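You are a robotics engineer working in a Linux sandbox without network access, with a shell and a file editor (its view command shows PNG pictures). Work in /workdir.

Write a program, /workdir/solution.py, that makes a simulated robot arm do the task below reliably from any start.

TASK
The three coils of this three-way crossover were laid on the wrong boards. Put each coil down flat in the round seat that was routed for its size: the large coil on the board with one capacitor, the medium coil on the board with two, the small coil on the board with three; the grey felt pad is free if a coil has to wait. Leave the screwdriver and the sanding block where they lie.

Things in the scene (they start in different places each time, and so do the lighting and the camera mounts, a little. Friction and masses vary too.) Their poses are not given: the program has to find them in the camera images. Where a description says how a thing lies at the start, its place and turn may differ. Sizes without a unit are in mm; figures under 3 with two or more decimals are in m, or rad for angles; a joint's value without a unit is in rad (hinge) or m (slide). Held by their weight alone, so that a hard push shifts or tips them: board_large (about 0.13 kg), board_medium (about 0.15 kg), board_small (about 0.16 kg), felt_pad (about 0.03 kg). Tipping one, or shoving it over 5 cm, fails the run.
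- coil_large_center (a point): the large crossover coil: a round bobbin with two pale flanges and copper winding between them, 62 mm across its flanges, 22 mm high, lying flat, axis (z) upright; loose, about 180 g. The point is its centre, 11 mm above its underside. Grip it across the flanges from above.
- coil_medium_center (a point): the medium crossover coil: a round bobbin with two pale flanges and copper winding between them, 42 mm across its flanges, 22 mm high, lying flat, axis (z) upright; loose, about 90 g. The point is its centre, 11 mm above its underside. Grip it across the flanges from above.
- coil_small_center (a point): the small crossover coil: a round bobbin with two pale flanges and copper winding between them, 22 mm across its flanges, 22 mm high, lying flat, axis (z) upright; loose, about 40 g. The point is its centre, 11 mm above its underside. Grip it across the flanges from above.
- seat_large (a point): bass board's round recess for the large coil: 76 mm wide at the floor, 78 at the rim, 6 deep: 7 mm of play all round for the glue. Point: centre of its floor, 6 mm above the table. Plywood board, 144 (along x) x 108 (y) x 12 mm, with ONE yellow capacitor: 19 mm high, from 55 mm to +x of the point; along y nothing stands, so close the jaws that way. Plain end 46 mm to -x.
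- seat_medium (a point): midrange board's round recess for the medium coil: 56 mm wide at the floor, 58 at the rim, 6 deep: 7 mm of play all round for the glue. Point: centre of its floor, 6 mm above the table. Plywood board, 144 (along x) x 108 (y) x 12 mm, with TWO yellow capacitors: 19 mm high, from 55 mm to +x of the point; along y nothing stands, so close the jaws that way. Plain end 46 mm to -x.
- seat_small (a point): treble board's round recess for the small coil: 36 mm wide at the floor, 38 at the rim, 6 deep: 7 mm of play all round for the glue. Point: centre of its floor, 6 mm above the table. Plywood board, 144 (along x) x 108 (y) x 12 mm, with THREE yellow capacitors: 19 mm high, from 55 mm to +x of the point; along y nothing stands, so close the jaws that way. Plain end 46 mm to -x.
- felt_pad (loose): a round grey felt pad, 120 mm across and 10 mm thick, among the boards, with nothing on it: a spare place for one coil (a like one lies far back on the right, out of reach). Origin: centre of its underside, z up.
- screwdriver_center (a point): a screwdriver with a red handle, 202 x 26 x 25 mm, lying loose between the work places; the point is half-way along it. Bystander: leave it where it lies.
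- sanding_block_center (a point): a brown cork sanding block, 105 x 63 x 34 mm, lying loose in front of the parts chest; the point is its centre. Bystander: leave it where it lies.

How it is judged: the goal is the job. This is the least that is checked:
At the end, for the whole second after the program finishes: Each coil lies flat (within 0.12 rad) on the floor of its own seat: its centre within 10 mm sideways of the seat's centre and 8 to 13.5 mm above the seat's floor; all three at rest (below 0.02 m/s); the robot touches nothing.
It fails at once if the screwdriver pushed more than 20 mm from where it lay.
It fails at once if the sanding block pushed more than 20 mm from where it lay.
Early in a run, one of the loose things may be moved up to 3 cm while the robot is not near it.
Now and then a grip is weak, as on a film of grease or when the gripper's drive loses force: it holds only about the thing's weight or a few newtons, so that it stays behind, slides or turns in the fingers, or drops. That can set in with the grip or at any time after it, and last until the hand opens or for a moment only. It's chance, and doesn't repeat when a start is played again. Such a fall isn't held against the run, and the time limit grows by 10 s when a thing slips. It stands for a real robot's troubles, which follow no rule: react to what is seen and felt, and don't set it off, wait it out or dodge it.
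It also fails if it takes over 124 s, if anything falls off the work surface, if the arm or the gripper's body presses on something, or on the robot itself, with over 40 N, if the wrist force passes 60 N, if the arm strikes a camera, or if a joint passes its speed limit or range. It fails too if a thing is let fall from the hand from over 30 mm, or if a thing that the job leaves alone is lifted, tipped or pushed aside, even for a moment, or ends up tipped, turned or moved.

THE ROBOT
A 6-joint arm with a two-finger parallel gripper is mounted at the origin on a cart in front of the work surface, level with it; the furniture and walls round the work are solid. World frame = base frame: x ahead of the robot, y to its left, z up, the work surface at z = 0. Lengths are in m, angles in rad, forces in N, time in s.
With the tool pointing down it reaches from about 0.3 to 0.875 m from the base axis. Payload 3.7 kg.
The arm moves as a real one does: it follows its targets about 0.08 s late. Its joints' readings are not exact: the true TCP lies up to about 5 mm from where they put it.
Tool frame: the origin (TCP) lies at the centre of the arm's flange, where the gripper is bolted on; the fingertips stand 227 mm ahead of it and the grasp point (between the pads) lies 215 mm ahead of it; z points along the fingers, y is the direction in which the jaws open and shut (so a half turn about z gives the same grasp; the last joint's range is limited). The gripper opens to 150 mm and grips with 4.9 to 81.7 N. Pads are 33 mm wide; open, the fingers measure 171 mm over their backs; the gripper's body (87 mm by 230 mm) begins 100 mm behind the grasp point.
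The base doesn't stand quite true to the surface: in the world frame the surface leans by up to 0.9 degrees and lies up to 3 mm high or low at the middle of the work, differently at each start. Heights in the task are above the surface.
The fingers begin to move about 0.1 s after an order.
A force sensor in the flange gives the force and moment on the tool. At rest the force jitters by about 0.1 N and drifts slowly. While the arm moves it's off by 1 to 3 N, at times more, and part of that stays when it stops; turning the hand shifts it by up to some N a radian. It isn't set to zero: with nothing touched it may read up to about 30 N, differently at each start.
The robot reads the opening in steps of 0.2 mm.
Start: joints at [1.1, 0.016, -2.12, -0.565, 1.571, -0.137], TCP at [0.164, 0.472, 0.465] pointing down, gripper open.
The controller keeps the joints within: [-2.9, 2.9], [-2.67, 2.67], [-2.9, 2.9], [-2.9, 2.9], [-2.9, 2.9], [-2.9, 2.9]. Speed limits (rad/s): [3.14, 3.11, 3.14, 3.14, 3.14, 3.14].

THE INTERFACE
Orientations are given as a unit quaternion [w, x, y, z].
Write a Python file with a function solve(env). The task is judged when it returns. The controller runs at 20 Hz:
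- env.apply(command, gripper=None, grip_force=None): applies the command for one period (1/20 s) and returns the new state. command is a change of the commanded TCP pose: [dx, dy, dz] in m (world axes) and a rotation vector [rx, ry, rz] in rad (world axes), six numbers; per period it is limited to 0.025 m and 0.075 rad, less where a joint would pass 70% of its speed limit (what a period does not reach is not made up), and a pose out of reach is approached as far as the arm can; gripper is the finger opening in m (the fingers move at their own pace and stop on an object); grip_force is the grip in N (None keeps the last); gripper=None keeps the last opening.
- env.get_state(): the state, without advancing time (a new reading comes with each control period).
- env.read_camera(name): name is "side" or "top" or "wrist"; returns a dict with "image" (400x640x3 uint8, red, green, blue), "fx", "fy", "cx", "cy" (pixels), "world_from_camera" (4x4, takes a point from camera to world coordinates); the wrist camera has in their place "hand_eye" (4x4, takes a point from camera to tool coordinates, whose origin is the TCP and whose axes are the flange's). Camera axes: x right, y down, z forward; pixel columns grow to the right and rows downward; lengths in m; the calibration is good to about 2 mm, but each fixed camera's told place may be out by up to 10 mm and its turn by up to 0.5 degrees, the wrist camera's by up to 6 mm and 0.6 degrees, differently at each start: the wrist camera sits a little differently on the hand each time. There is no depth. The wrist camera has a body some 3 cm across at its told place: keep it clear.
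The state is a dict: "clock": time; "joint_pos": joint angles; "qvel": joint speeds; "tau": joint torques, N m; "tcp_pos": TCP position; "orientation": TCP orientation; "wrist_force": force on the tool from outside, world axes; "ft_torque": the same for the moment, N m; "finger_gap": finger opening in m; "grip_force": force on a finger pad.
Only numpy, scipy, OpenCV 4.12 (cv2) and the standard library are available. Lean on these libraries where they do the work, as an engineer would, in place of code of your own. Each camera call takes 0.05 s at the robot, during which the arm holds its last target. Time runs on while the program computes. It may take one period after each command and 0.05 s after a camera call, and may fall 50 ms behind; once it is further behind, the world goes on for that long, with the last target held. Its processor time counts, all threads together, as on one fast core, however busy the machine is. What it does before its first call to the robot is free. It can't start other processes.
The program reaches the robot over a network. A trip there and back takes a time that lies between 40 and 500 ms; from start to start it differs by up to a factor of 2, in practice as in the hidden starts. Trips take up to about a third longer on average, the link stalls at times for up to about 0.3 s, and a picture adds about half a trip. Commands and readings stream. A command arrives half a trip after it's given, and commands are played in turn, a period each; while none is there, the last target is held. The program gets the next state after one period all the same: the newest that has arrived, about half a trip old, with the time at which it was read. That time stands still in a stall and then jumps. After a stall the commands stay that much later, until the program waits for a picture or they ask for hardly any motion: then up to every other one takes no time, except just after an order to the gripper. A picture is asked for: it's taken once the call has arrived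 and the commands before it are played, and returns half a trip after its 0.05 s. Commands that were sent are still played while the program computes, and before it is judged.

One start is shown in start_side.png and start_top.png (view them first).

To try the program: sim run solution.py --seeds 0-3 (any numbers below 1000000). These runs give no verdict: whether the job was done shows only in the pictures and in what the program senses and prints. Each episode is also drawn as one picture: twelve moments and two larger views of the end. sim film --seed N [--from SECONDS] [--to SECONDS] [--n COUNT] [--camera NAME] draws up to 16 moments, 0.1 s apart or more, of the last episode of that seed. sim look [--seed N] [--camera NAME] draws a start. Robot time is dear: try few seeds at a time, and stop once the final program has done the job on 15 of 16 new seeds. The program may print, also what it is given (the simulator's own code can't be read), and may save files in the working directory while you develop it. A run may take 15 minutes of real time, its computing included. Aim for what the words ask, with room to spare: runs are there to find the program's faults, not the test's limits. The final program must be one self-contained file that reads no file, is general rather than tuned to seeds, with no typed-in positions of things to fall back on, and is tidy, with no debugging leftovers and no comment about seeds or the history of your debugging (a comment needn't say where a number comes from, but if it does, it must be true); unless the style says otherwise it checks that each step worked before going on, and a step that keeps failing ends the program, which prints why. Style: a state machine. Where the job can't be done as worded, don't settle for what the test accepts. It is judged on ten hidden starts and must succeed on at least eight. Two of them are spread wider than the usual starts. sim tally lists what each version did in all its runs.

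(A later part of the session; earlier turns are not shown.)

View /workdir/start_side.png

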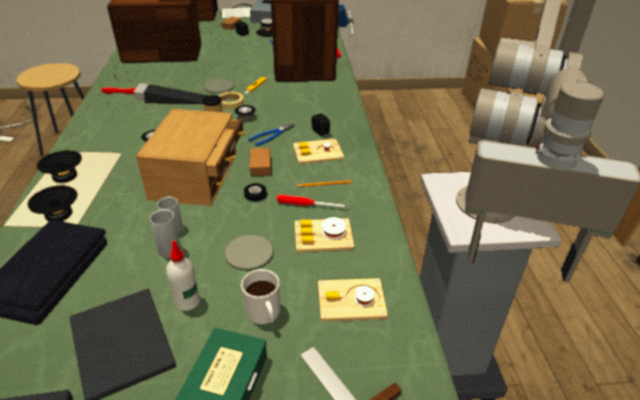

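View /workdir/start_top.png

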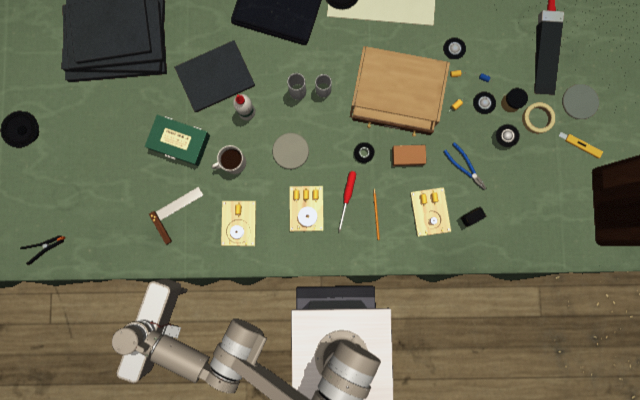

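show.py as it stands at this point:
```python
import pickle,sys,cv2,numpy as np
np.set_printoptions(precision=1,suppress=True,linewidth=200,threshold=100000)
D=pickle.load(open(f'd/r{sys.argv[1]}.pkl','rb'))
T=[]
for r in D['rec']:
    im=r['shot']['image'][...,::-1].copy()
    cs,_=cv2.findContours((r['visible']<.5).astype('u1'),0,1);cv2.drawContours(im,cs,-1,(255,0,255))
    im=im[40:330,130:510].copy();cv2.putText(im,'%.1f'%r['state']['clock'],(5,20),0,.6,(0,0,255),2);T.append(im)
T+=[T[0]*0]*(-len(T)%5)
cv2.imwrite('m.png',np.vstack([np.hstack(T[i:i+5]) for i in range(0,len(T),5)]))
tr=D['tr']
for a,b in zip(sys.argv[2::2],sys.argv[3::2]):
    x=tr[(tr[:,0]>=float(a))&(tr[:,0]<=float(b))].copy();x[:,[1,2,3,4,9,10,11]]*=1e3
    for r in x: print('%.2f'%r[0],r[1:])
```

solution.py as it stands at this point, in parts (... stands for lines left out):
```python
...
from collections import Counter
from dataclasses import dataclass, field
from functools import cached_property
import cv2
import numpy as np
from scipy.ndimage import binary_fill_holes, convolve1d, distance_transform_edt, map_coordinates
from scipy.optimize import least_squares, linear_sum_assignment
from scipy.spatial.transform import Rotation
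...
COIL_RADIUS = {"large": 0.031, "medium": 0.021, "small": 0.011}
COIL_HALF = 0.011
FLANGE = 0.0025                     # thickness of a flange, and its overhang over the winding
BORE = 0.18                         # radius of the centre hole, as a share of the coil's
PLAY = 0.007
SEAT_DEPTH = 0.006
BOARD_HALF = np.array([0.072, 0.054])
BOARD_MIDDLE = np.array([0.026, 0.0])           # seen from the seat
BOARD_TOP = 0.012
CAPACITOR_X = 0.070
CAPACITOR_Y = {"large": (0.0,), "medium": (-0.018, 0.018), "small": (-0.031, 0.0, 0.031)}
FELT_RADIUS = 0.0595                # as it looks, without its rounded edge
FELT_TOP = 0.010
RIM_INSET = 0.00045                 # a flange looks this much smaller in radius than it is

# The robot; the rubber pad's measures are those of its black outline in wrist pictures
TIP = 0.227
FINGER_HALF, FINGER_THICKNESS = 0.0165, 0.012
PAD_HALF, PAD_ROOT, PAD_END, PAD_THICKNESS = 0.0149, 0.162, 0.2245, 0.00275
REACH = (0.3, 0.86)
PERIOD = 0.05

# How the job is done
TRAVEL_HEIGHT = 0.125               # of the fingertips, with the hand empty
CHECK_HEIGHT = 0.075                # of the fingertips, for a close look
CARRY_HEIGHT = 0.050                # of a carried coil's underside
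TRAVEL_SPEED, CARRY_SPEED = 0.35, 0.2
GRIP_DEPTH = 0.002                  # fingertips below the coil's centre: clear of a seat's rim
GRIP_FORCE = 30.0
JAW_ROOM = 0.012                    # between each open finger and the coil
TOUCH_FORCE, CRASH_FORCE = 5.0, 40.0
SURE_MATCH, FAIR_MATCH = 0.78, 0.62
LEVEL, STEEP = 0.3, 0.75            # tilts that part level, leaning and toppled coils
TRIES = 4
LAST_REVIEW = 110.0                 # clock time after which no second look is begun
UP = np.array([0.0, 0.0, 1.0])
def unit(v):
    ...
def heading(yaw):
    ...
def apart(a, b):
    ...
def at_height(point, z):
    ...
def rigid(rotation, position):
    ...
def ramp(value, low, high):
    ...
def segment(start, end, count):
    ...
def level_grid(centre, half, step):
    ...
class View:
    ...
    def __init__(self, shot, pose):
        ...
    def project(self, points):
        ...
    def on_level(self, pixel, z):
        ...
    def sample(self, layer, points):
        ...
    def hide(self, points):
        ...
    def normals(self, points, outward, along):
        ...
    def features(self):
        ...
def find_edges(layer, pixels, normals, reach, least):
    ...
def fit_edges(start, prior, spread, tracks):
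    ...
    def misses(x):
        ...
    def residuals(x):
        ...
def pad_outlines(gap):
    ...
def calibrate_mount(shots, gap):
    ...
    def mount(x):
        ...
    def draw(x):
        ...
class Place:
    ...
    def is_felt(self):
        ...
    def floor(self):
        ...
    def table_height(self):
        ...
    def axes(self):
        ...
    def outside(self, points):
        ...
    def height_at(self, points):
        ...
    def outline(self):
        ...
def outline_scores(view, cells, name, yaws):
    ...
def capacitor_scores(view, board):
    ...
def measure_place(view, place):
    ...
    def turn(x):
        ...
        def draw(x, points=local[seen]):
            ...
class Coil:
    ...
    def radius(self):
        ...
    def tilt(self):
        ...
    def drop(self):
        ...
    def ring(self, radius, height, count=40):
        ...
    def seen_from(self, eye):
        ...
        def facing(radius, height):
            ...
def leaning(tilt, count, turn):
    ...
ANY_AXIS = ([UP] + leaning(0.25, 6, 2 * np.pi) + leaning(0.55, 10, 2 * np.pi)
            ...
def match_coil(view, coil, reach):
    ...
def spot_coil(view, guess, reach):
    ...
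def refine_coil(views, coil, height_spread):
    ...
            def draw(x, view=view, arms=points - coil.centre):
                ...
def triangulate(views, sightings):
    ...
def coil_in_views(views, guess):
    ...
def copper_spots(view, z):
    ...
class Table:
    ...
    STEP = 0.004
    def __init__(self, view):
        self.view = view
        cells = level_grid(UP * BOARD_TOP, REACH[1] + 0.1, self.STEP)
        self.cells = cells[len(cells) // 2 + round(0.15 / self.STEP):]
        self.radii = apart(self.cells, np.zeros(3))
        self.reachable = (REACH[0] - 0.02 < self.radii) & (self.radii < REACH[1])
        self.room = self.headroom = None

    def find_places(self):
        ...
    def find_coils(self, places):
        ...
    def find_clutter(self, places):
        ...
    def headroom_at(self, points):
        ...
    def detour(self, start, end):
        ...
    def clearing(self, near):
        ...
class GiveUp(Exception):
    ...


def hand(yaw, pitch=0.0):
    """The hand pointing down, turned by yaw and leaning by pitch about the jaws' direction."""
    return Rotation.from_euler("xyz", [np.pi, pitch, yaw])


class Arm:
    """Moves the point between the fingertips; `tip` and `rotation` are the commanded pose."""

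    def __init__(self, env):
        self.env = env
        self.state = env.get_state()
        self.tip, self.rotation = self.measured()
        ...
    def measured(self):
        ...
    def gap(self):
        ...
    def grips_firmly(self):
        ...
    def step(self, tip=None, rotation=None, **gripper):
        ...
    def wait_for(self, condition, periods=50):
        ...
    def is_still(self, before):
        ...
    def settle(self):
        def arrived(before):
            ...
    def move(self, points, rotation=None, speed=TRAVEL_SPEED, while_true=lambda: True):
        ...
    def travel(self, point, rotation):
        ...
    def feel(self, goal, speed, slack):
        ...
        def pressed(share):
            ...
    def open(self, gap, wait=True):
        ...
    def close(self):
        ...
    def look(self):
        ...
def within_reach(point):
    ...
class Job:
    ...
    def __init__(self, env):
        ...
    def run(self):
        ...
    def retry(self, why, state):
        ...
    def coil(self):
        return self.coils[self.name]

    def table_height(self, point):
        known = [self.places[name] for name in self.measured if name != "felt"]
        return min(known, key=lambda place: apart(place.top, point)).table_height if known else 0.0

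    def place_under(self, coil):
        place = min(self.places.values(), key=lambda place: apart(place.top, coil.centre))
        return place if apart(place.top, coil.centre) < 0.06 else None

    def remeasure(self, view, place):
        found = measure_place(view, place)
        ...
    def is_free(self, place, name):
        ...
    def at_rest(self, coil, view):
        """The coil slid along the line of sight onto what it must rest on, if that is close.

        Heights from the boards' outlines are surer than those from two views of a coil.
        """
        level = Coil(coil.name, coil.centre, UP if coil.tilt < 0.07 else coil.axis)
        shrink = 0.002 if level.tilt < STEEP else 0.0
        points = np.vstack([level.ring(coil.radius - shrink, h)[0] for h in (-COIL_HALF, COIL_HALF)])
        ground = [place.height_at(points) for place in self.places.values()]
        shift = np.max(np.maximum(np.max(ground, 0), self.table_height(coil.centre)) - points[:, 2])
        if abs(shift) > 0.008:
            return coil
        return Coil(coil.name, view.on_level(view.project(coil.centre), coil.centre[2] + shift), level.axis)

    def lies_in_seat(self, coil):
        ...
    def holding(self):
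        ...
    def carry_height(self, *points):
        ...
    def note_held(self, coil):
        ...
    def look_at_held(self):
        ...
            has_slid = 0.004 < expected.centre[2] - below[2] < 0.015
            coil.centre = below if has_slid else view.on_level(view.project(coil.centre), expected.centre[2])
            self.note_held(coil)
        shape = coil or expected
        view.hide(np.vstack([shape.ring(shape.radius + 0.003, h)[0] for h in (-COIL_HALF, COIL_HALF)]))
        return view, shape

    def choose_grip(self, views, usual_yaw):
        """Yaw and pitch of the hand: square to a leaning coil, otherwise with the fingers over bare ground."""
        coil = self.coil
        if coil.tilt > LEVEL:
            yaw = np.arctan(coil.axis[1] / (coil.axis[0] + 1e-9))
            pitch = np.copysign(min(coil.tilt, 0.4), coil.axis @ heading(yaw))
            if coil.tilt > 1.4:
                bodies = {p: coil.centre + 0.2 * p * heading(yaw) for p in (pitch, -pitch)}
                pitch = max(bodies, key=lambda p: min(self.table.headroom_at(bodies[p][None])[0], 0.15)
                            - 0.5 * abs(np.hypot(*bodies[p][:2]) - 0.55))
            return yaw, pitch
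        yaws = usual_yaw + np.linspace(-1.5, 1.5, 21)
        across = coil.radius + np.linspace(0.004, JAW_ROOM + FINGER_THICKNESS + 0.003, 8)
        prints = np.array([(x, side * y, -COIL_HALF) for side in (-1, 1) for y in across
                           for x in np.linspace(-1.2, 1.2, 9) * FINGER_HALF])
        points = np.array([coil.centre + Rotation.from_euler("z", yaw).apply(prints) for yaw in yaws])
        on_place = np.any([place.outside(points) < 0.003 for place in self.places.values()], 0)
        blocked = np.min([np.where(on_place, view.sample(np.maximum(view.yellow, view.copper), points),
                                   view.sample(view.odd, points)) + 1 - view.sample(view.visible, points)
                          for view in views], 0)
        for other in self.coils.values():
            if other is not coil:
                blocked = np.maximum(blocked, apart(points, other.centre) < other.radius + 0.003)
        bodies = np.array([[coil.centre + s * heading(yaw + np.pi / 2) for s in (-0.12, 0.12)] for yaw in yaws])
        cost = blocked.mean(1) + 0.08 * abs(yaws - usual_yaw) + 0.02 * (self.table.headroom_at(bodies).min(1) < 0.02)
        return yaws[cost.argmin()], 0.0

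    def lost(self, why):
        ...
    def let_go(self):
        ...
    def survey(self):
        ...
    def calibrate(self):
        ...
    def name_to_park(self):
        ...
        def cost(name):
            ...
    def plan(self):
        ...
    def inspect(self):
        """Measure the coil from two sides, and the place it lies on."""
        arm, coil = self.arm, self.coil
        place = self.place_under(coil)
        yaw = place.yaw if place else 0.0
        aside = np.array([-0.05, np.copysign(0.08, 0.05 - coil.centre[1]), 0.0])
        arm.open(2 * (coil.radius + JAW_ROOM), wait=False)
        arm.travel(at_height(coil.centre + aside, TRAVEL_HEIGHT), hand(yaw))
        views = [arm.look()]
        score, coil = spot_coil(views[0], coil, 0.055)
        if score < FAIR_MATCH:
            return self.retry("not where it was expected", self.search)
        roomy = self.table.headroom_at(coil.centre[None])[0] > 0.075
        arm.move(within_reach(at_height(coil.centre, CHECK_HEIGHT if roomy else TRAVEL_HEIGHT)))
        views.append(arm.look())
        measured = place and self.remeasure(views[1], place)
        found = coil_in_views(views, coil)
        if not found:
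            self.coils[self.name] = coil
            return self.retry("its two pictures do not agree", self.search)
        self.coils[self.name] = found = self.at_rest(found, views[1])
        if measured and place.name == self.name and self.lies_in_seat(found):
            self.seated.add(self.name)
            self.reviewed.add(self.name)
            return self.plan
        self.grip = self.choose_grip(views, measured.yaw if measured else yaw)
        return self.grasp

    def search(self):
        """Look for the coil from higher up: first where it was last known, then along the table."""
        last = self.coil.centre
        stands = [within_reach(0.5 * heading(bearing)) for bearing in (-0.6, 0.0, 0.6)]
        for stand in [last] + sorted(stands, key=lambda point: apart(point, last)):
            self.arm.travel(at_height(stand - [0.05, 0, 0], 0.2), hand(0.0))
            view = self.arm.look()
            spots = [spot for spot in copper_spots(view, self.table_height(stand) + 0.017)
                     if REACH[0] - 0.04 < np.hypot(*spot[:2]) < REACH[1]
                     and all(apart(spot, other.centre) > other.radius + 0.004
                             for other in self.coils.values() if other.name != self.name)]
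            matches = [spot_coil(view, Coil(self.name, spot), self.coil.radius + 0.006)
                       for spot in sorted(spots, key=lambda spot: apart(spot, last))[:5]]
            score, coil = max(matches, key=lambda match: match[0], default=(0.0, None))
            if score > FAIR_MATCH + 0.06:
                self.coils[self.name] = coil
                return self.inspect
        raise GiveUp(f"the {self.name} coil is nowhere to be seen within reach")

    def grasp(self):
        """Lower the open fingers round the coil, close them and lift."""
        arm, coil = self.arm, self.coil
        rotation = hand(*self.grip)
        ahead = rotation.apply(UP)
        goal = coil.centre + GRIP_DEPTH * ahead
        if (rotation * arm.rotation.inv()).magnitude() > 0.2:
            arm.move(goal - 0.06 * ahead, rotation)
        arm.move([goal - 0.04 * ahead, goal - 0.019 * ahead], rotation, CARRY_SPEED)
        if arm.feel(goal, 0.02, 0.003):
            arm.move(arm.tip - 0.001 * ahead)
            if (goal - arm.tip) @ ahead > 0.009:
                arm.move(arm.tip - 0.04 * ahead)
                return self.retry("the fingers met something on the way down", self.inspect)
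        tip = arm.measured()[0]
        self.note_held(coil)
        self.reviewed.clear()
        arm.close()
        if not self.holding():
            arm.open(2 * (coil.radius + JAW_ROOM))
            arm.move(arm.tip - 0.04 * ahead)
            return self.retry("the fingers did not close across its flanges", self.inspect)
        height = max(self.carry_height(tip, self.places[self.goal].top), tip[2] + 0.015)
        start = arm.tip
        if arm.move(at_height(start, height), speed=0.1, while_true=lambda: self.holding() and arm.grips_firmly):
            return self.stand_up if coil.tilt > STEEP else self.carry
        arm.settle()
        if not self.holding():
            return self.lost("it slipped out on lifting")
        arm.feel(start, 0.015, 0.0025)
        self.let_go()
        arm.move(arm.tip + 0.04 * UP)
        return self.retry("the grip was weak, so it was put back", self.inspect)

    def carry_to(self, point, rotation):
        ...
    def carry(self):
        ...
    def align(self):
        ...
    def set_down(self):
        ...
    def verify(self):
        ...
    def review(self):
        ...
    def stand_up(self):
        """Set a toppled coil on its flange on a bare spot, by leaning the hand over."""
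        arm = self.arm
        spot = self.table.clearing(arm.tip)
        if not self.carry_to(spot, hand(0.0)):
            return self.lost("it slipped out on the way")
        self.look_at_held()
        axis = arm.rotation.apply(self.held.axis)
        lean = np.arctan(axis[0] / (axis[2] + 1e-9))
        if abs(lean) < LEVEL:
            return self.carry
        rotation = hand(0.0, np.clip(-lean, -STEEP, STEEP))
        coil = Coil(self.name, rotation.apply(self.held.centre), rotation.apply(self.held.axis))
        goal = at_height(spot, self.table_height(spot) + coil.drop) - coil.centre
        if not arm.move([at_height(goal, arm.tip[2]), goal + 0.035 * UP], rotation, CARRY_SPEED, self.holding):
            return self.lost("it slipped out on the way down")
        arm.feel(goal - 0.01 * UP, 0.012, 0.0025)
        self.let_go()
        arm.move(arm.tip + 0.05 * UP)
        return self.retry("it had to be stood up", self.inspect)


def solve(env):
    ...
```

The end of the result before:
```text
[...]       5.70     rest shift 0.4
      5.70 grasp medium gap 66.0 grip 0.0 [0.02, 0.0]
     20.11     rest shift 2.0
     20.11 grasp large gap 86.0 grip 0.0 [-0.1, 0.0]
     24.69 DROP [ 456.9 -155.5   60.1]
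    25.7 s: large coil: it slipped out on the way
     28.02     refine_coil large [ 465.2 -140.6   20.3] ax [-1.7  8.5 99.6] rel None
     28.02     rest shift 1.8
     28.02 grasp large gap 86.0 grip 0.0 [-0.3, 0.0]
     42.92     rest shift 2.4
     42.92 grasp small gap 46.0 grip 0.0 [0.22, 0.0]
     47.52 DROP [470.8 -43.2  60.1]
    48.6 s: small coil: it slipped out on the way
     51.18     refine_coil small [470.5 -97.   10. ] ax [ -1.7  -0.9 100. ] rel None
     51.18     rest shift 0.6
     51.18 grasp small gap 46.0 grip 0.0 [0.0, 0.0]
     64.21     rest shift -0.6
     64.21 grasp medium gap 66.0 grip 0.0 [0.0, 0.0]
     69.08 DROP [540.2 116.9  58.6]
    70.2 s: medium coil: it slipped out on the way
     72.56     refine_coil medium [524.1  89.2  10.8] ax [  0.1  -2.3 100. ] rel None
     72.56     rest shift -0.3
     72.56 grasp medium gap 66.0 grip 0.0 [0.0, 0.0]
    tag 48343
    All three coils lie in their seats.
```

```bash
cd /workdir; cat > pk.py <<'E'
import pickle,sys,numpy as np
np.set_printoptions(precision=1,suppress=True,linewidth=200)
for t in sys.argv[1:]:
    tr=pickle.load(open(f'd/r{t}.pkl','rb'))['tr'];f=np.linalg.norm(tr[:,6:9]-tr[0,6:9],axis=1);i=f.argmax();print(t)
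    for r in tr[i-9:i+3]: print(' %.2f'%r[0],r[1:4]*1e3,round(r[4]*1e3,1),round(r[5]),r[6:9]-tr[0,6:9],r[9:]*1e3)
E
python3 pk.py 25056 19404; python3 show.py 19404
```

View /workdir/m.png

```text
25056
 83.93 [390.5 199.3  16.4] 86.0 0 [1.7 1.  0.5] [390.4 199.4  13.5]
 83.98 [390.5 199.3  15.6] 86.0 0 [2.1 1.1 0.6] [390.4 199.4  12.5]
 84.03 [390.6 199.4  14.7] 86.0 0 [1.8 0.5 0.6] [390.4 199.4  11.7]
 84.08 [390.6 199.4  13.7] 86.0 0 [1.5 0.7 0.5] [390.4 199.4  10.8]
 84.12 [390.6 199.4  12.9] 86.0 0 [1.3 0.8 0.6] [390.4 199.4   9.9]
 84.18 [390.5 199.3  11.8] 86.0 0 [1.3 0.5 1.2] [390.4 199.4   9. ]
 84.22 [391.1 199.6  11.6] 86.0 6 [-0.6 -0.5 12.4] [390.4 199.4   8.4]
 84.28 [392.  200.1  11.5] 86.0 10 [-1.4 -1.5 21.3] [390.4 199.4   8.4]
 84.33 [392.7 200.5  11.4] 86.0 13 [-2.4 -2.3 26.6] [390.4 199.4   8.4]
 84.38 [393.  200.7  11.4] 86.0 14 [-2.5 -3.1 29.2] [390.4 199.4  11.9]
 84.43 [393.1 200.8  11.4] 86.0 14 [-2.3 -2.6 27.5] [390.4 199.4  11.9]
 84.48 [392.6 200.6  11.5] 86.0 5 [ 2.8  0.7 10.2] [390.4 199.4  11.9]
19404
 31.86 [413.7 239.9  16.2] 86.0 0 [ 0.1  0.  -0.6] [413.4 239.9  12.8]
 31.90 [413.8 240.   15.6] 86.0 0 [ 0.8  0.  -0.4] [413.4 239.9  12. ]
 31.96 [413.9 240.   14.7] 86.0 0 [1.  0.1 0.1] [413.4 239.9  11.4]
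 32.01 [413.9 240.   13.7] 86.0 0 [ 1.3  0.4 -0.1] [413.4 239.9  10.4]
 32.06 [413.8 240.   12.7] 86.0 0 [ 1.2  0.5 -0.8] [413.4 239.9   9.5]
 32.11 [413.8 239.9  11.9] 86.0 0 [ 0.9 -0.3 -0.6] [413.4 239.9   8.5]
 32.16 [414.1 240.2  11.5] 86.0 6 [-1.6 -1.5 11.2] [413.4 239.9   8.3]
 32.21 [414.9 240.6  11.4] 86.0 9 [-2.9 -2.7 16.9] [413.4 239.9   8.3]
 32.26 [415.5 241.1  11.3] 86.0 11 [-3.5 -3.2 22.8] [413.4 239.9   8.3]
 32.31 [415.8 241.3  11.3] 86.0 12 [-4.  -3.5 23.9] [413.4 239.9  11.8]
 32.36 [415.8 241.3  11.3] 86.0 12 [-4.  -3.2 22.9] [413.4 239.9  11.8]
 32.41 [415.7 241.2  11.4] 86.0 5 [ 3.1  0.3 10.1] [413.4 239.9  11.8]
```

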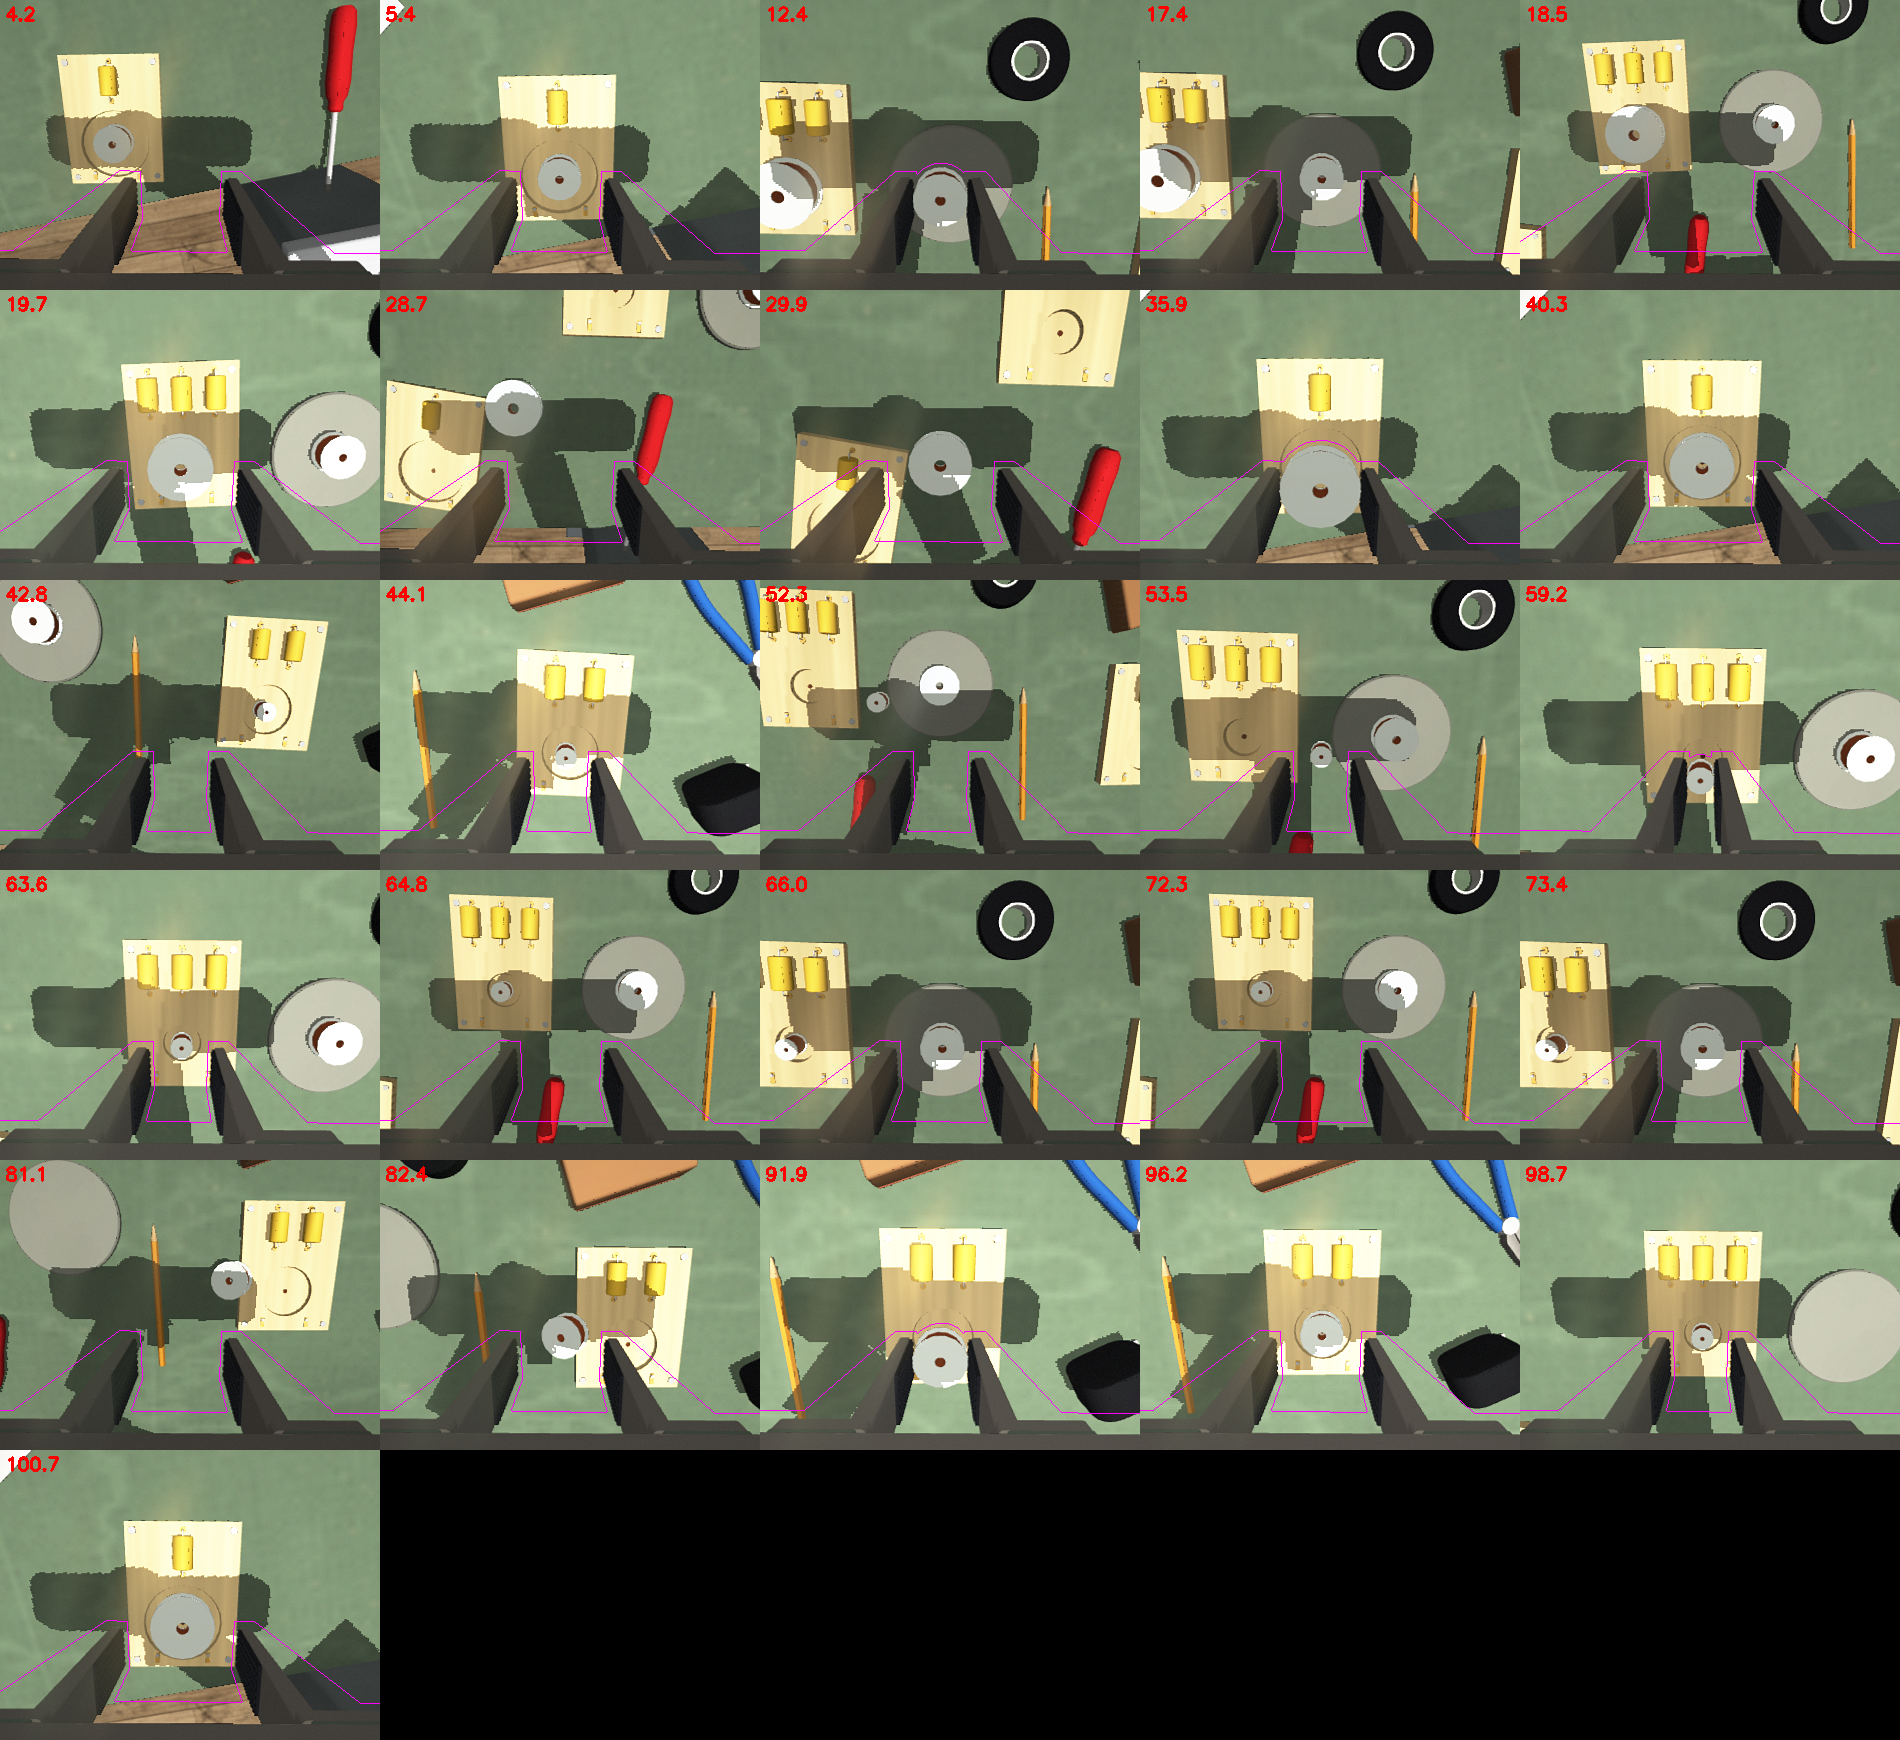

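```bash
cd /workdir; python3 - <<'E'
s=open('solution.py').read()
def R(a,b):
    global s
    assert s.count(a)>=1,a
    s=s.replace(a,b)
R("""        ground = [place.height_at(points) for place in self.places.values()]
        shift = np.max(np.maximum(np.max(ground, 0), self.table_height(coil.centre)) - points[:, 2])
""","""        shift = np.max(self.ground(points) - points[:, 2])
""")
R("""    def place_under(self""","""    def ground(self, points):
        \"\"\"Height of the table, board or felt under each of some neighbouring points.\"\"\"
        tops = np.max([place.height_at(points) for place in self.places.values()], 0)
        return np.maximum(tops, self.table_height(points.reshape(-1, 3)[0]))

    def place_under(self""")
R("""        across = coil.radius + np.linspace(0.004, JAW_ROOM + FINGER_THICKNESS + 0.003, 8)
        prints = np.array([(x, side * y, -COIL_HALF) for side in (-1, 1) for y in across
                           for x in np.linspace(-1.2, 1.2, 9) * FINGER_HALF])
        points = np.array([coil.centre + Rotation.from_euler("z", yaw).apply(prints) for yaw in yaws])
""","""        points = np.array([coil.centre - COIL_HALF * UP + hand(yaw).apply(fingertips(coil)) for yaw in yaws])
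""")
R("""        for other in self.coils.values():
            if other is not coil:""","""        blocked = np.maximum(blocked, 0.2 * (self.ground(points) > coil.centre[2] - 0.004))
        for other in self.coils.values():
            if other is not coil:""")
R("""class Arm:""","""def fingertips(coil):
    \"\"\"Points, in the hand's axes, of the area that the fingertips sweep in closing on a coil.\"\"\"
    across = coil.radius + np.linspace(0.002, JAW_ROOM + FINGER_THICKNESS + 0.003, 8)
    return np.array([(x, side * y, 0.0) for side in (-1, 1) for y in across
                     for x in np.linspace(-1.1, 1.1, 9) * FINGER_HALF])


class Arm:""")
R("""        goal = coil.centre + GRIP_DEPTH * ahead
""","""        goal = coil.centre + GRIP_DEPTH * ahead
        tips = goal + rotation.apply(fingertips(coil))
        goal = goal + UP * np.clip(np.max(self.ground(tips) + 0.0015 - tips[:, 2]), 0, 0.007)
""")
R("""        self.grip = self.choose_grip(views, measured.yaw if measured else yaw)
""","""        if measured and apart(found.centre, measured.top) < 0.012 and found.tilt < LEVEL:
            self.grip = measured.yaw, 0.0
        else:
            self.grip = self.choose_grip(views, yaw)
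""")
R("""        arm.feel(start, 0.015, 0.0025)
""","""        if arm.tip[2] > start[2] + 0.02:
            arm.move(start + 0.014 * UP, speed=0.1)
        arm.feel(start, 0.015, 0.0025)
""")
R("if (goal - arm.tip) @ ahead > 0.009:","if (coil.centre - arm.tip) @ ahead > 0.007:")
open('solution.py','w').write(s)
E
cat > topple.py <<'E'

# forced toppling, for testing recovery only
_carry_to=Job.carry_to;DROPS=[]
def carry_to(self,point,rotation):
    rng=np.random.default_rng(int(abs(TR[0][6])*1e4))
    if self.name in ('small',) and not DROPS:
        DROPS.append(1);a=self.arm;t=self.table
        merit=np.minimum(t.room,.05)*4+np.minimum(t.headroom,.2)-.3*apart(t.cells,np.array([.52,0.05,0]))-(t.cells[...,0]<.42)
        spot=t.cells[np.unravel_index(merit.argmax(),merit.shape)];yaw=rng.uniform(-1.4,1.4)
        _carry_to(self,spot,hand(yaw));a.move(at_height(spot,.06),hand(yaw,-1.05));a.move(at_height(spot,self.table_height(spot)+.022));a.open(.04);_log('DROP',a.tip*1e3)
        a.move(a.tip+.06*UP);a.move(a.tip,hand(0));return False
    return _carry_to(self,point,rotation)
Job.carry_to=carry_to
E
cat solution.py hook.py topple.py > devt.py; sim run devt.py --seeds 21-22 > o.txt 2>&1; awk '/DROP/{p=1} /^seed/{p=0;print} /peaks|tag|All|Stop/{print;next} p' o.txt | cut -c1-150
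```

```text
seed 21: stopped at 59.68 s: the arm or the gripper's body pressed on something with over 40 N (59.68 s, 1.28 s of it while the program computed)
  peaks (forces smoothed over 0.04 s; joint_speed as a share of its limit): {'wrist_N': 17.73, 'joint_speed': 0.7}
     43.51 DROP [472.  184.   19.2]
    47.8 s: small coil: it slipped out on the way
     47.76 inspect small gap 40.0 grip 0.0 
     48.79     spot_coil 0.79 small [466.5 176.2  14.2] ax [30.9 95.1  0. ]
     50.15     spot_coil 0.83 small [467.6 176.1  14.2] ax [30.9 95.1  0. ]
     50.15     spot_coil 0.83 small [468.6 176.1  14.2] ax [30.9 95.1  0. ]
     50.15     refine_coil small [467.6 176.3  12.7] ax [-32.6 -94.5   2.7] rel None
     50.15     rest shift -4.2
     50.15 grasp small gap 46.0 grip 0.0 [1.24, 0.4]
     54.76     feel False meas-goal [0.  0.3 0.3] F [-0.3 -0.   0.2]
     56.26 stand_up small gap 21.2 grip 30.0 
     58.58     spot_coil 0.87 small [414.8 204.2  54.7] ax [-93.1  -0.  -36.5]
     58.58     refine_coil small [418.5 204.3  62.3] ax [93.5 -0.2 35.5] rel None
    tag 33045
seed 22: stopped at 28.16 s: the arm or the gripper's body pressed on something with over 40 N (28.16 s, 0.54 s of it while the program computed)
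  peaks (forces smoothed over 0.04 s; joint_speed as a share of its limit): {'wrist_N': 33.67, 'joint_speed': 0.7}
    tag 18312
seed 21 drawn, picture: /workdir/pics/film_29_21.png
seed 22 drawn, picture: /workdir/pics/film_29_22.png
```

```bash
cd /workdir; sim film --seed 21 --from 52 --to 59.68 --n 12; sim film --seed 22 --from 25 --to 28.16 --n 8; python3 pk.py 33045; python3 - <<'E'
import pickle,numpy as np
np.set_printoptions(precision=1,suppress=True,linewidth=200)
tr=pickle.load(open('d/r33045.pkl','rb'))['tr']
for r in tr[-24:]: print(' %.2f'%r[0],r[1:4]*1e3,r[9:]*1e3)
E
```

```text
picture: /workdir/pics/part_0_21.png
picture: /workdir/pics/part_1_22.png
33045
 28.58 [ 370.9 -262.8   21.5] 61.4 30 [ 0.2 -1.6 -2. ] [ 370.5 -262.9   19.9]
 28.62 [ 370.9 -262.8   21.2] 61.4 30 [ 0.7 -1.3 -1.9] [ 370.5 -262.9   19.5]
 28.68 [ 370.9 -262.8   20.7] 61.4 30 [ 0.4 -1.8 -1.9] [ 370.5 -262.9   19.1]
 28.73 [ 370.9 -262.8   20.4] 61.4 30 [ 0.5 -1.9 -1.8] [ 370.5 -262.9   18.7]
 28.77 [ 370.9 -262.8   20. ] 61.4 30 [ 0.7 -1.9 -2.3] [ 370.5 -262.9   18.3]
 28.82 [ 370.9 -262.8   19.6] 61.4 30 [ 0.4 -1.3 -2.2] [ 370.5 -262.9   17.9]
 28.88 [ 371.  -262.9   19.3] 61.4 30 [-0.  -0.8  2.7] [ 370.5 -262.9   17.5]
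 28.93 [ 371.4 -263.2   19.2] 61.4 30 [-0.9 -0.   6.4] [ 370.5 -262.9   17.1]
 28.98 [ 371.6 -263.4   19.2] 61.4 30 [-1.2  0.8 10. ] [ 370.5 -262.9   17.1]
 29.02 [ 371.9 -263.7   19.2] 61.4 30 [-1.4  0.5 13.3] [ 370.5 -262.9   19.7]
 29.07 [ 372.  -263.8   19.2] 61.4 30 [-0.8  0.1 12.5] [ 370.5 -262.9   19.7]
 29.12 [ 371.6 -263.4   19.3] 61.4 30 [ 0.9 -1.5  1.3] [ 370.5 -262.9   19.7]
 58.31 [420.4 203.6  60.2] [420.  204.   59.7]
 58.37 [420.2 203.8  60.3] [420.  204.   59.7]
 58.41 [420.4 203.9  60.4] [420.  204.   59.7]
 58.46 [420.7 204.1  60.6] [420.  204.   59.7]
 58.68 [420.9 204.2  60.6] [420.  204.   59.7]
 58.73 [420.8 204.2  60.6] [420.1 204.   59.7]
 58.78 [420.8 204.2  60.6] [420.3 204.   59.7]
 58.83 [421.2 204.2  60.8] [420.6 204.   59.7]
 58.88 [422.  204.1  61.3] [421.  204.   59.6]
 58.93 [422.9 204.1  61.9] [421.5 204.   59.5]
 58.98 [424.  204.2  62.5] [422.  204.   59.3]
 59.03 [424.9 204.2  63. ] [422.4 204.   58.9]
 59.08 [425.4 204.3  63.1] [422.7 204.   58.3]
 59.13 [425.5 204.2  62.7] [422.8 204.   57.7]
 59.18 [424.8 204.   61.4] [422.8 204.   56.9]
 59.24 [424.1 203.8  59.8] [422.9 204.   56.1]
 59.28 [424.4 203.9  59.5] [422.9 204.   55.3]
 59.34 [424.6 204.   58.7] [422.9 204.   54.5]
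 59.38 [424.6 204.   57.8] [422.9 204.   53.7]
 59.43 [424.6 203.9  56.7] [422.9 204.   52.9]
 59.48 [424.6 203.9  55.7] [422.9 204.   52.1]
 59.53 [424.8 203.9  54.6] [422.9 204.   51.3]
 59.59 [425.  203.9  53.4] [422.9 204.   50.5]
 59.63 [424.9 203.8  52.2] [422.9 204.   49.7]
```

View /workdir/pics/part_0_21.png

View /workdir/pics/part_1_22.png

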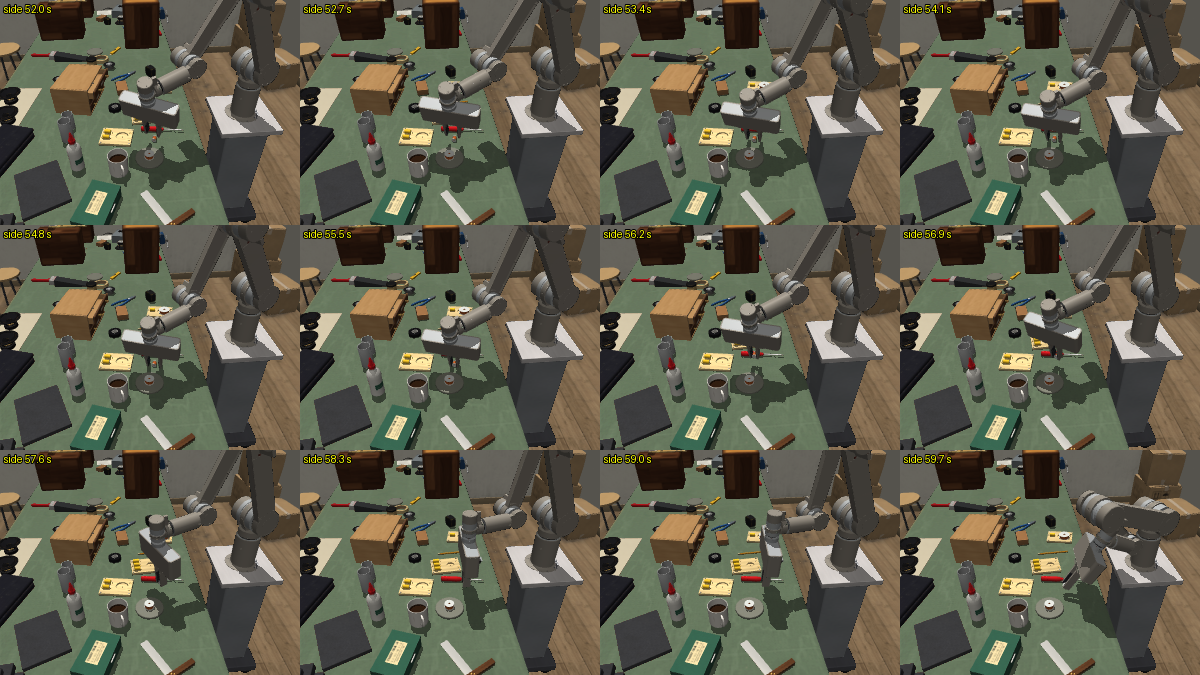

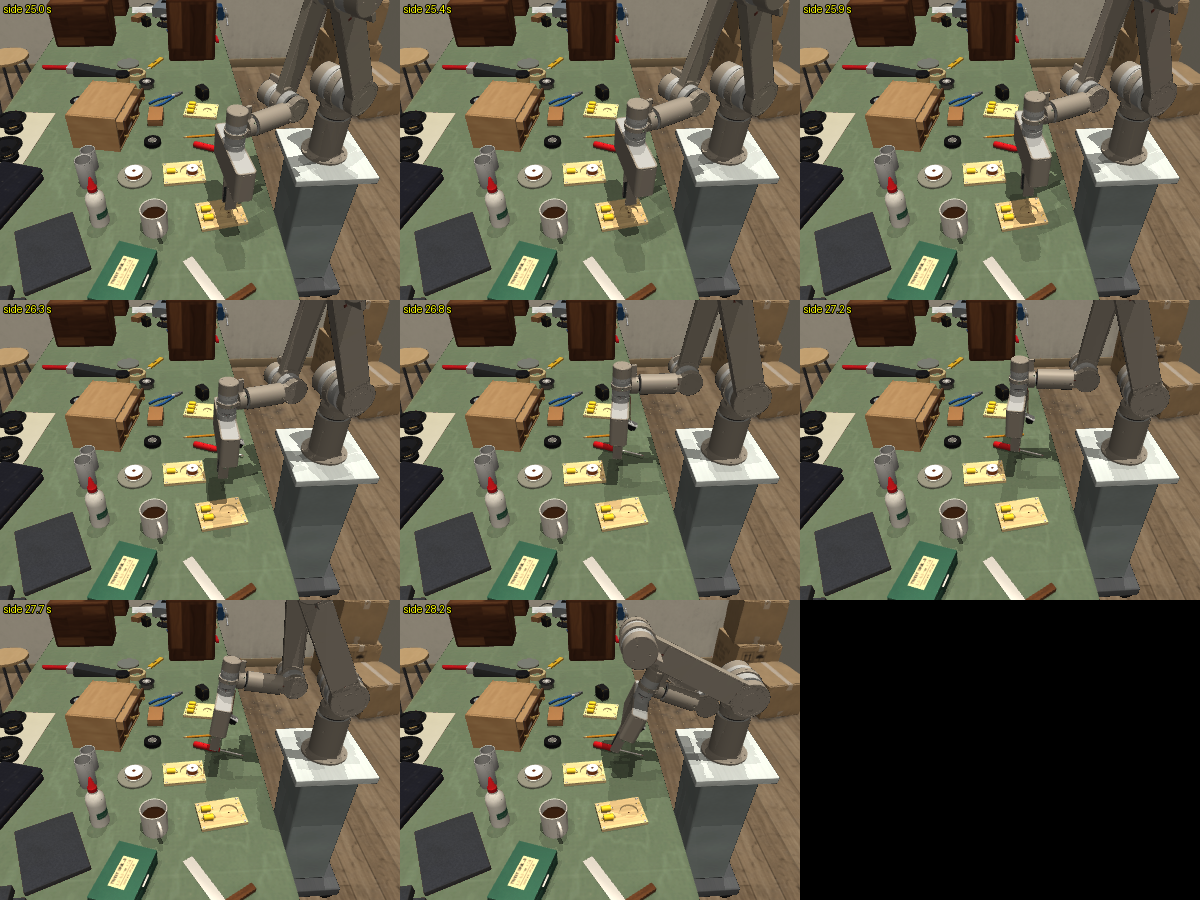

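```bash
cd /workdir; python3 - <<'E'
s=open('solution.py').read()
def R(a,b):
    global s
    assert s.count(a)>=1,a
    s=s.replace(a,b)
def between(a,b,new):
    global s
    i=s.index(a);j=s.index(b,i);s=s[:i]+new+s[j:]
R("REACH = (0.3, 0.86)","REACH = (0.32, 0.86)")
R("(REACH[0] - 0.02 < self.radii)","(REACH[0] - 0.04 < self.radii)")
R("REACH[0] - 0.04 < np.hypot","REACH[0] - 0.02 < np.hypot")
between("            pitch = np.copysign(min(coil.tilt, 0.4)","        yaws = usual_yaw",'''            pitch = np.copysign(min(coil.tilt, 0.4), coil.axis @ heading(yaw))
            pitches = [pitch, -pitch] if coil.tilt > 1.4 else [pitch]
            room = [self.room_to_lean(coil.centre, yaw, pitch) for pitch in pitches]
            return yaw, pitches[np.argmax(room)] if max(room) > 0.03 else 0.0
''')
R('''    def choose_grip(self''','''    def room_to_lean(self, point, yaw, pitch):
        """Room round the hand when it leans at a point; none if that folds the wrist up against the base."""
        way = np.sin(pitch) * heading(yaw)
        if not REACH[0] + 0.04 < np.hypot(*(point + TIP * way)[:2]) < REACH[1] - 0.03:
            return 0.0
        body = [point + length * way + side * heading(yaw + np.pi / 2)
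                for length in (0.12, TIP) for side in (-0.1, 0.0, 0.1)]
        return min(self.table.headroom_at(np.array(body)).min(), 0.1)

    def choose_grip(self''')
between('        """Set a toppled coil on its flange',"        coil = Coil(self.name, rotation.apply(self.held.centre), rotation",'''        """Set a toppled coil on its flange on a bare spot, by leaning the hand over.

        The hand leans across the arm's direction, which keeps the wrist clear of the base.
        """
        arm = self.arm

        def pitch():
            lean = np.arctan(self.held.axis[0] / (self.held.axis[2] + 1e-9))
            return np.clip(lean, -STEEP, STEEP)

        spot = self.table.clearing(arm.tip)
        yaw = max(np.arctan2(spot[1], spot[0]) + np.array([-1, 1]) * np.pi / 2,
                  key=lambda yaw: self.room_to_lean(spot, yaw, pitch()) - 0.01 * abs(yaw - self.grip[0]))
        if not self.carry_to(spot, hand(self.grip[0])) or not arm.move(arm.tip, hand(yaw), while_true=self.holding):
            return self.lost("it slipped out on the way")
        self.look_at_held()
        rotation = hand(yaw, pitch())
''')
open('solution.py','w').write(s)
t=open('topple.py').read().replace("hand(yaw,-1.05)","hand(yaw,.98)");open('topple.py','w').write(t)
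from solution import *
ax=np.array([.935,0,.355]);h=hand(0).inv().apply(ax);p=np.clip(np.arctan(h[0]/h[2]),-.75,.75);print(p,hand(0,p).apply(h))
E
```

```text
-0.75 [4.42147333e-01 1.64563529e-33 8.97081789e-01]
```

```bash
cd /workdir; cat solution.py hook.py topple.py > devt.py; sim run devt.py --seeds 21-22 > o.txt 2>&1; awk '/DROP/{p=1} /^seed/{p=0;print} /peaks|tag|All|Stop/{print;next} /set_down/{p=0} p' o.txt | cut -c1-150
```

```text
seed 21: ran (101.49 s, 2.23 s of it while the program computed)
  peaks (forces smoothed over 0.04 s; joint_speed as a share of its limit): {'wrist_N': 12.18, 'joint_speed': 0.36}
     49.55 DROP [472.  184.   19.3]
    53.4 s: small coil: it slipped out on the way
     53.41 inspect small gap 40.0 grip 0.0 
     54.44     spot_coil 0.77 small [477.4 175.3  14.3] ax [-58.8  80.9   0. ]
     55.88     spot_coil 0.80 small [476.3 175.4  14.3] ax [-58.8  80.9   0. ]
     55.88     spot_coil 0.81 small [478.3 175.4  14.3] ax [-58.8  80.9   0. ]
     55.88     refine_coil small [477.2 175.5  16.3] ax [-61.1  77.5  16.2] rel None
     55.88     rest shift -6.4
     55.88 grasp small gap 46.0 grip 0.0 [-0.9, -0.4]
     60.11     feel False meas-goal [ 0.1 -0.3  0.4] F [0.3 0.2 0.7]
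     61.61 stand_up small gap 21.1 grip 29.9 
     63.64     spot_coil 0.70 small [419.2 205.7  50.2] ax [-37.   76.1  53.3]
     63.64     refine_coil small [421.3 201.5  62.6] ax [-44.2  81.3  37.9] rel None
     68.64     feel True meas-goal [ 0.6  0.2 10.6] F [-0.3  0.   1.8]
    70.0 s: small coil: it had to be stood up
     69.98 inspect small gap 46.0 grip 0.0 
     72.54     spot_coil 0.87 small [422.8 195.1  12.5] ax [  0.   0. 100.]
     73.72     spot_coil 0.89 small [422.8 195.1  12.5] ax [  0.   0. 100.]
     73.72     spot_coil 0.84 small [423.8 196.1  12.5] ax [  0.   0. 100.]
     73.72     refine_coil small [423.2 195.7  10.6] ax [  1.6   0.3 100. ] rel None
     73.72     rest shift -2.3
     73.72 grasp small gap 46.0 grip 0.0 [0.0, 0.0]
     76.03     feel False meas-goal [0.2 0.  0.2] F [ 0.4  0.1 -0.6]
     77.52 carry small gap 21.2 grip 30.0 
     79.12 align small gap 21.2 grip 30.0 
     79.25     spot_coil 0.93 small [468.4  -3.5  54.3] ax [ -0.1  -0.  100. ]
     79.25     refine_coil small [471.9  -3.1  64. ] ax [  1.9   0.5 100. ] rel [ 1.   0.3 46.2]
     79.25     measure_place small [470.7  -3.4  12.2] yaw 0.08
    tag 32896
    All three coils lie in their seats.
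seed 22: ran (112.55 s, 2.29 s of it while the program computed)
  peaks (forces smoothed over 0.04 s; joint_speed as a share of its limit): {'wrist_N': 22.44, 'joint_speed': 0.36}
     30.64 DROP [420.   36.   17.9]
    35.0 s: small coil: it slipped out on the way
     34.99 inspect small gap 40.0 grip 0.0 
     36.04     spot_coil 0.86 small [422.6  24.5  12.9] ax [-30.9  95.1   0. ]
     37.44     spot_coil 0.86 small [422.6  24.5  12.9] ax [-30.9  95.1   0. ]
     37.44     spot_coil 0.83 small [423.6  23.4  12.9] ax [-30.9  95.1   0. ]
     37.44     refine_coil small [422.4  23.7   9.3] ax [-29.1  95.6   3.3] rel None
     37.44     rest shift -2.1
     37.44 grasp small gap 46.0 grip 0.0 [-1.28, -0.4]
     42.16     feel False meas-goal [-0.1 -0.2  0.4] F [-0.8  0.9  0.6]
     43.71     feel True meas-goal [ 0.3 -0.5  7.2] F [-0.   0.1  1.8]
    45.1 s: small coil: the grip was weak, so it was put back
     45.11 inspect small gap 46.0 grip 0.0 
     47.59     spot_coil 0.87 small [422.   25.6  14. ] ax [-30.9  95.1   0. ]
     49.00     spot_coil 0.86 small [422.   25.6  14. ] ax [-30.9  95.1   0. ]
     49.00     spot_coil 0.83 small [423.   23.6  14. ] ax [-30.9  95.1   0. ]
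     49.00     refine_coil small [421.1  24.1   8. ] ax [-27.2  96.2   3.9] rel None
     49.00     rest shift -0.7
     49.00 grasp small gap 46.0 grip 0.0 [-1.3, -0.4]
     53.65     feel False meas-goal [-0.1 -0.3  0.4] F [ 0.3 -0.4  0.6]
     55.30 stand_up small gap 21.1 grip 30.0 
     57.42     spot_coil 0.74 small [392.8 154.3  51.8] ax [-32.7  84.4  42.5]
     57.42     refine_coil small [392.7 150.5  60.2] ax [-33.3  86.1  38.3] rel None
     62.39     feel True meas-goal [ 0.7  0.5 11.9] F [0.5 0.2 2.6]
    63.7 s: small coil: it had to be stood up
     63.70 inspect small gap 46.0 grip 0.0 
     66.35     spot_coil 0.86 small [391.6 148.   12.4] ax [  0.   0. 100.]
     67.54     spot_coil 0.86 small [391.6 148.   12.4] ax [  0.   0. 100.]
     67.54     spot_coil 0.89 small [393.7 149.   12.4] ax [  0.   0. 100.]
     67.54     refine_coil small [392.2 149.    9. ] ax [  1.   -0.2 100. ] rel None
     67.54     rest shift -2.1
     67.54 grasp small gap 46.0 grip 0.0 [0.0, 0.0]
     70.01     feel False meas-goal [0.2 0.  0.3] F [-0.5 -0.  -0.2]
     71.76 carry small gap 21.2 grip 30.0 
     74.56 align small gap 20.9 grip 30.0 
     74.71     spot_coil 0.89 small [ 420.7 -294.4   47.7] ax [ -0.   -0.1 100. ]
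     74.71     refine_coil small [ 423.  -294.8   53.9] ax [  0.5  -0.4 100. ] rel [-0.4  0.5 38.6]
     74.71     measure_place small [ 423.4 -295.4   10. ] yaw -0.19
    tag 16376
    All three coils lie in their seats.
seed 21 drawn, picture: /workdir/pics/film_31_21.png
seed 22 drawn, picture: /workdir/pics/film_31_22.png
```

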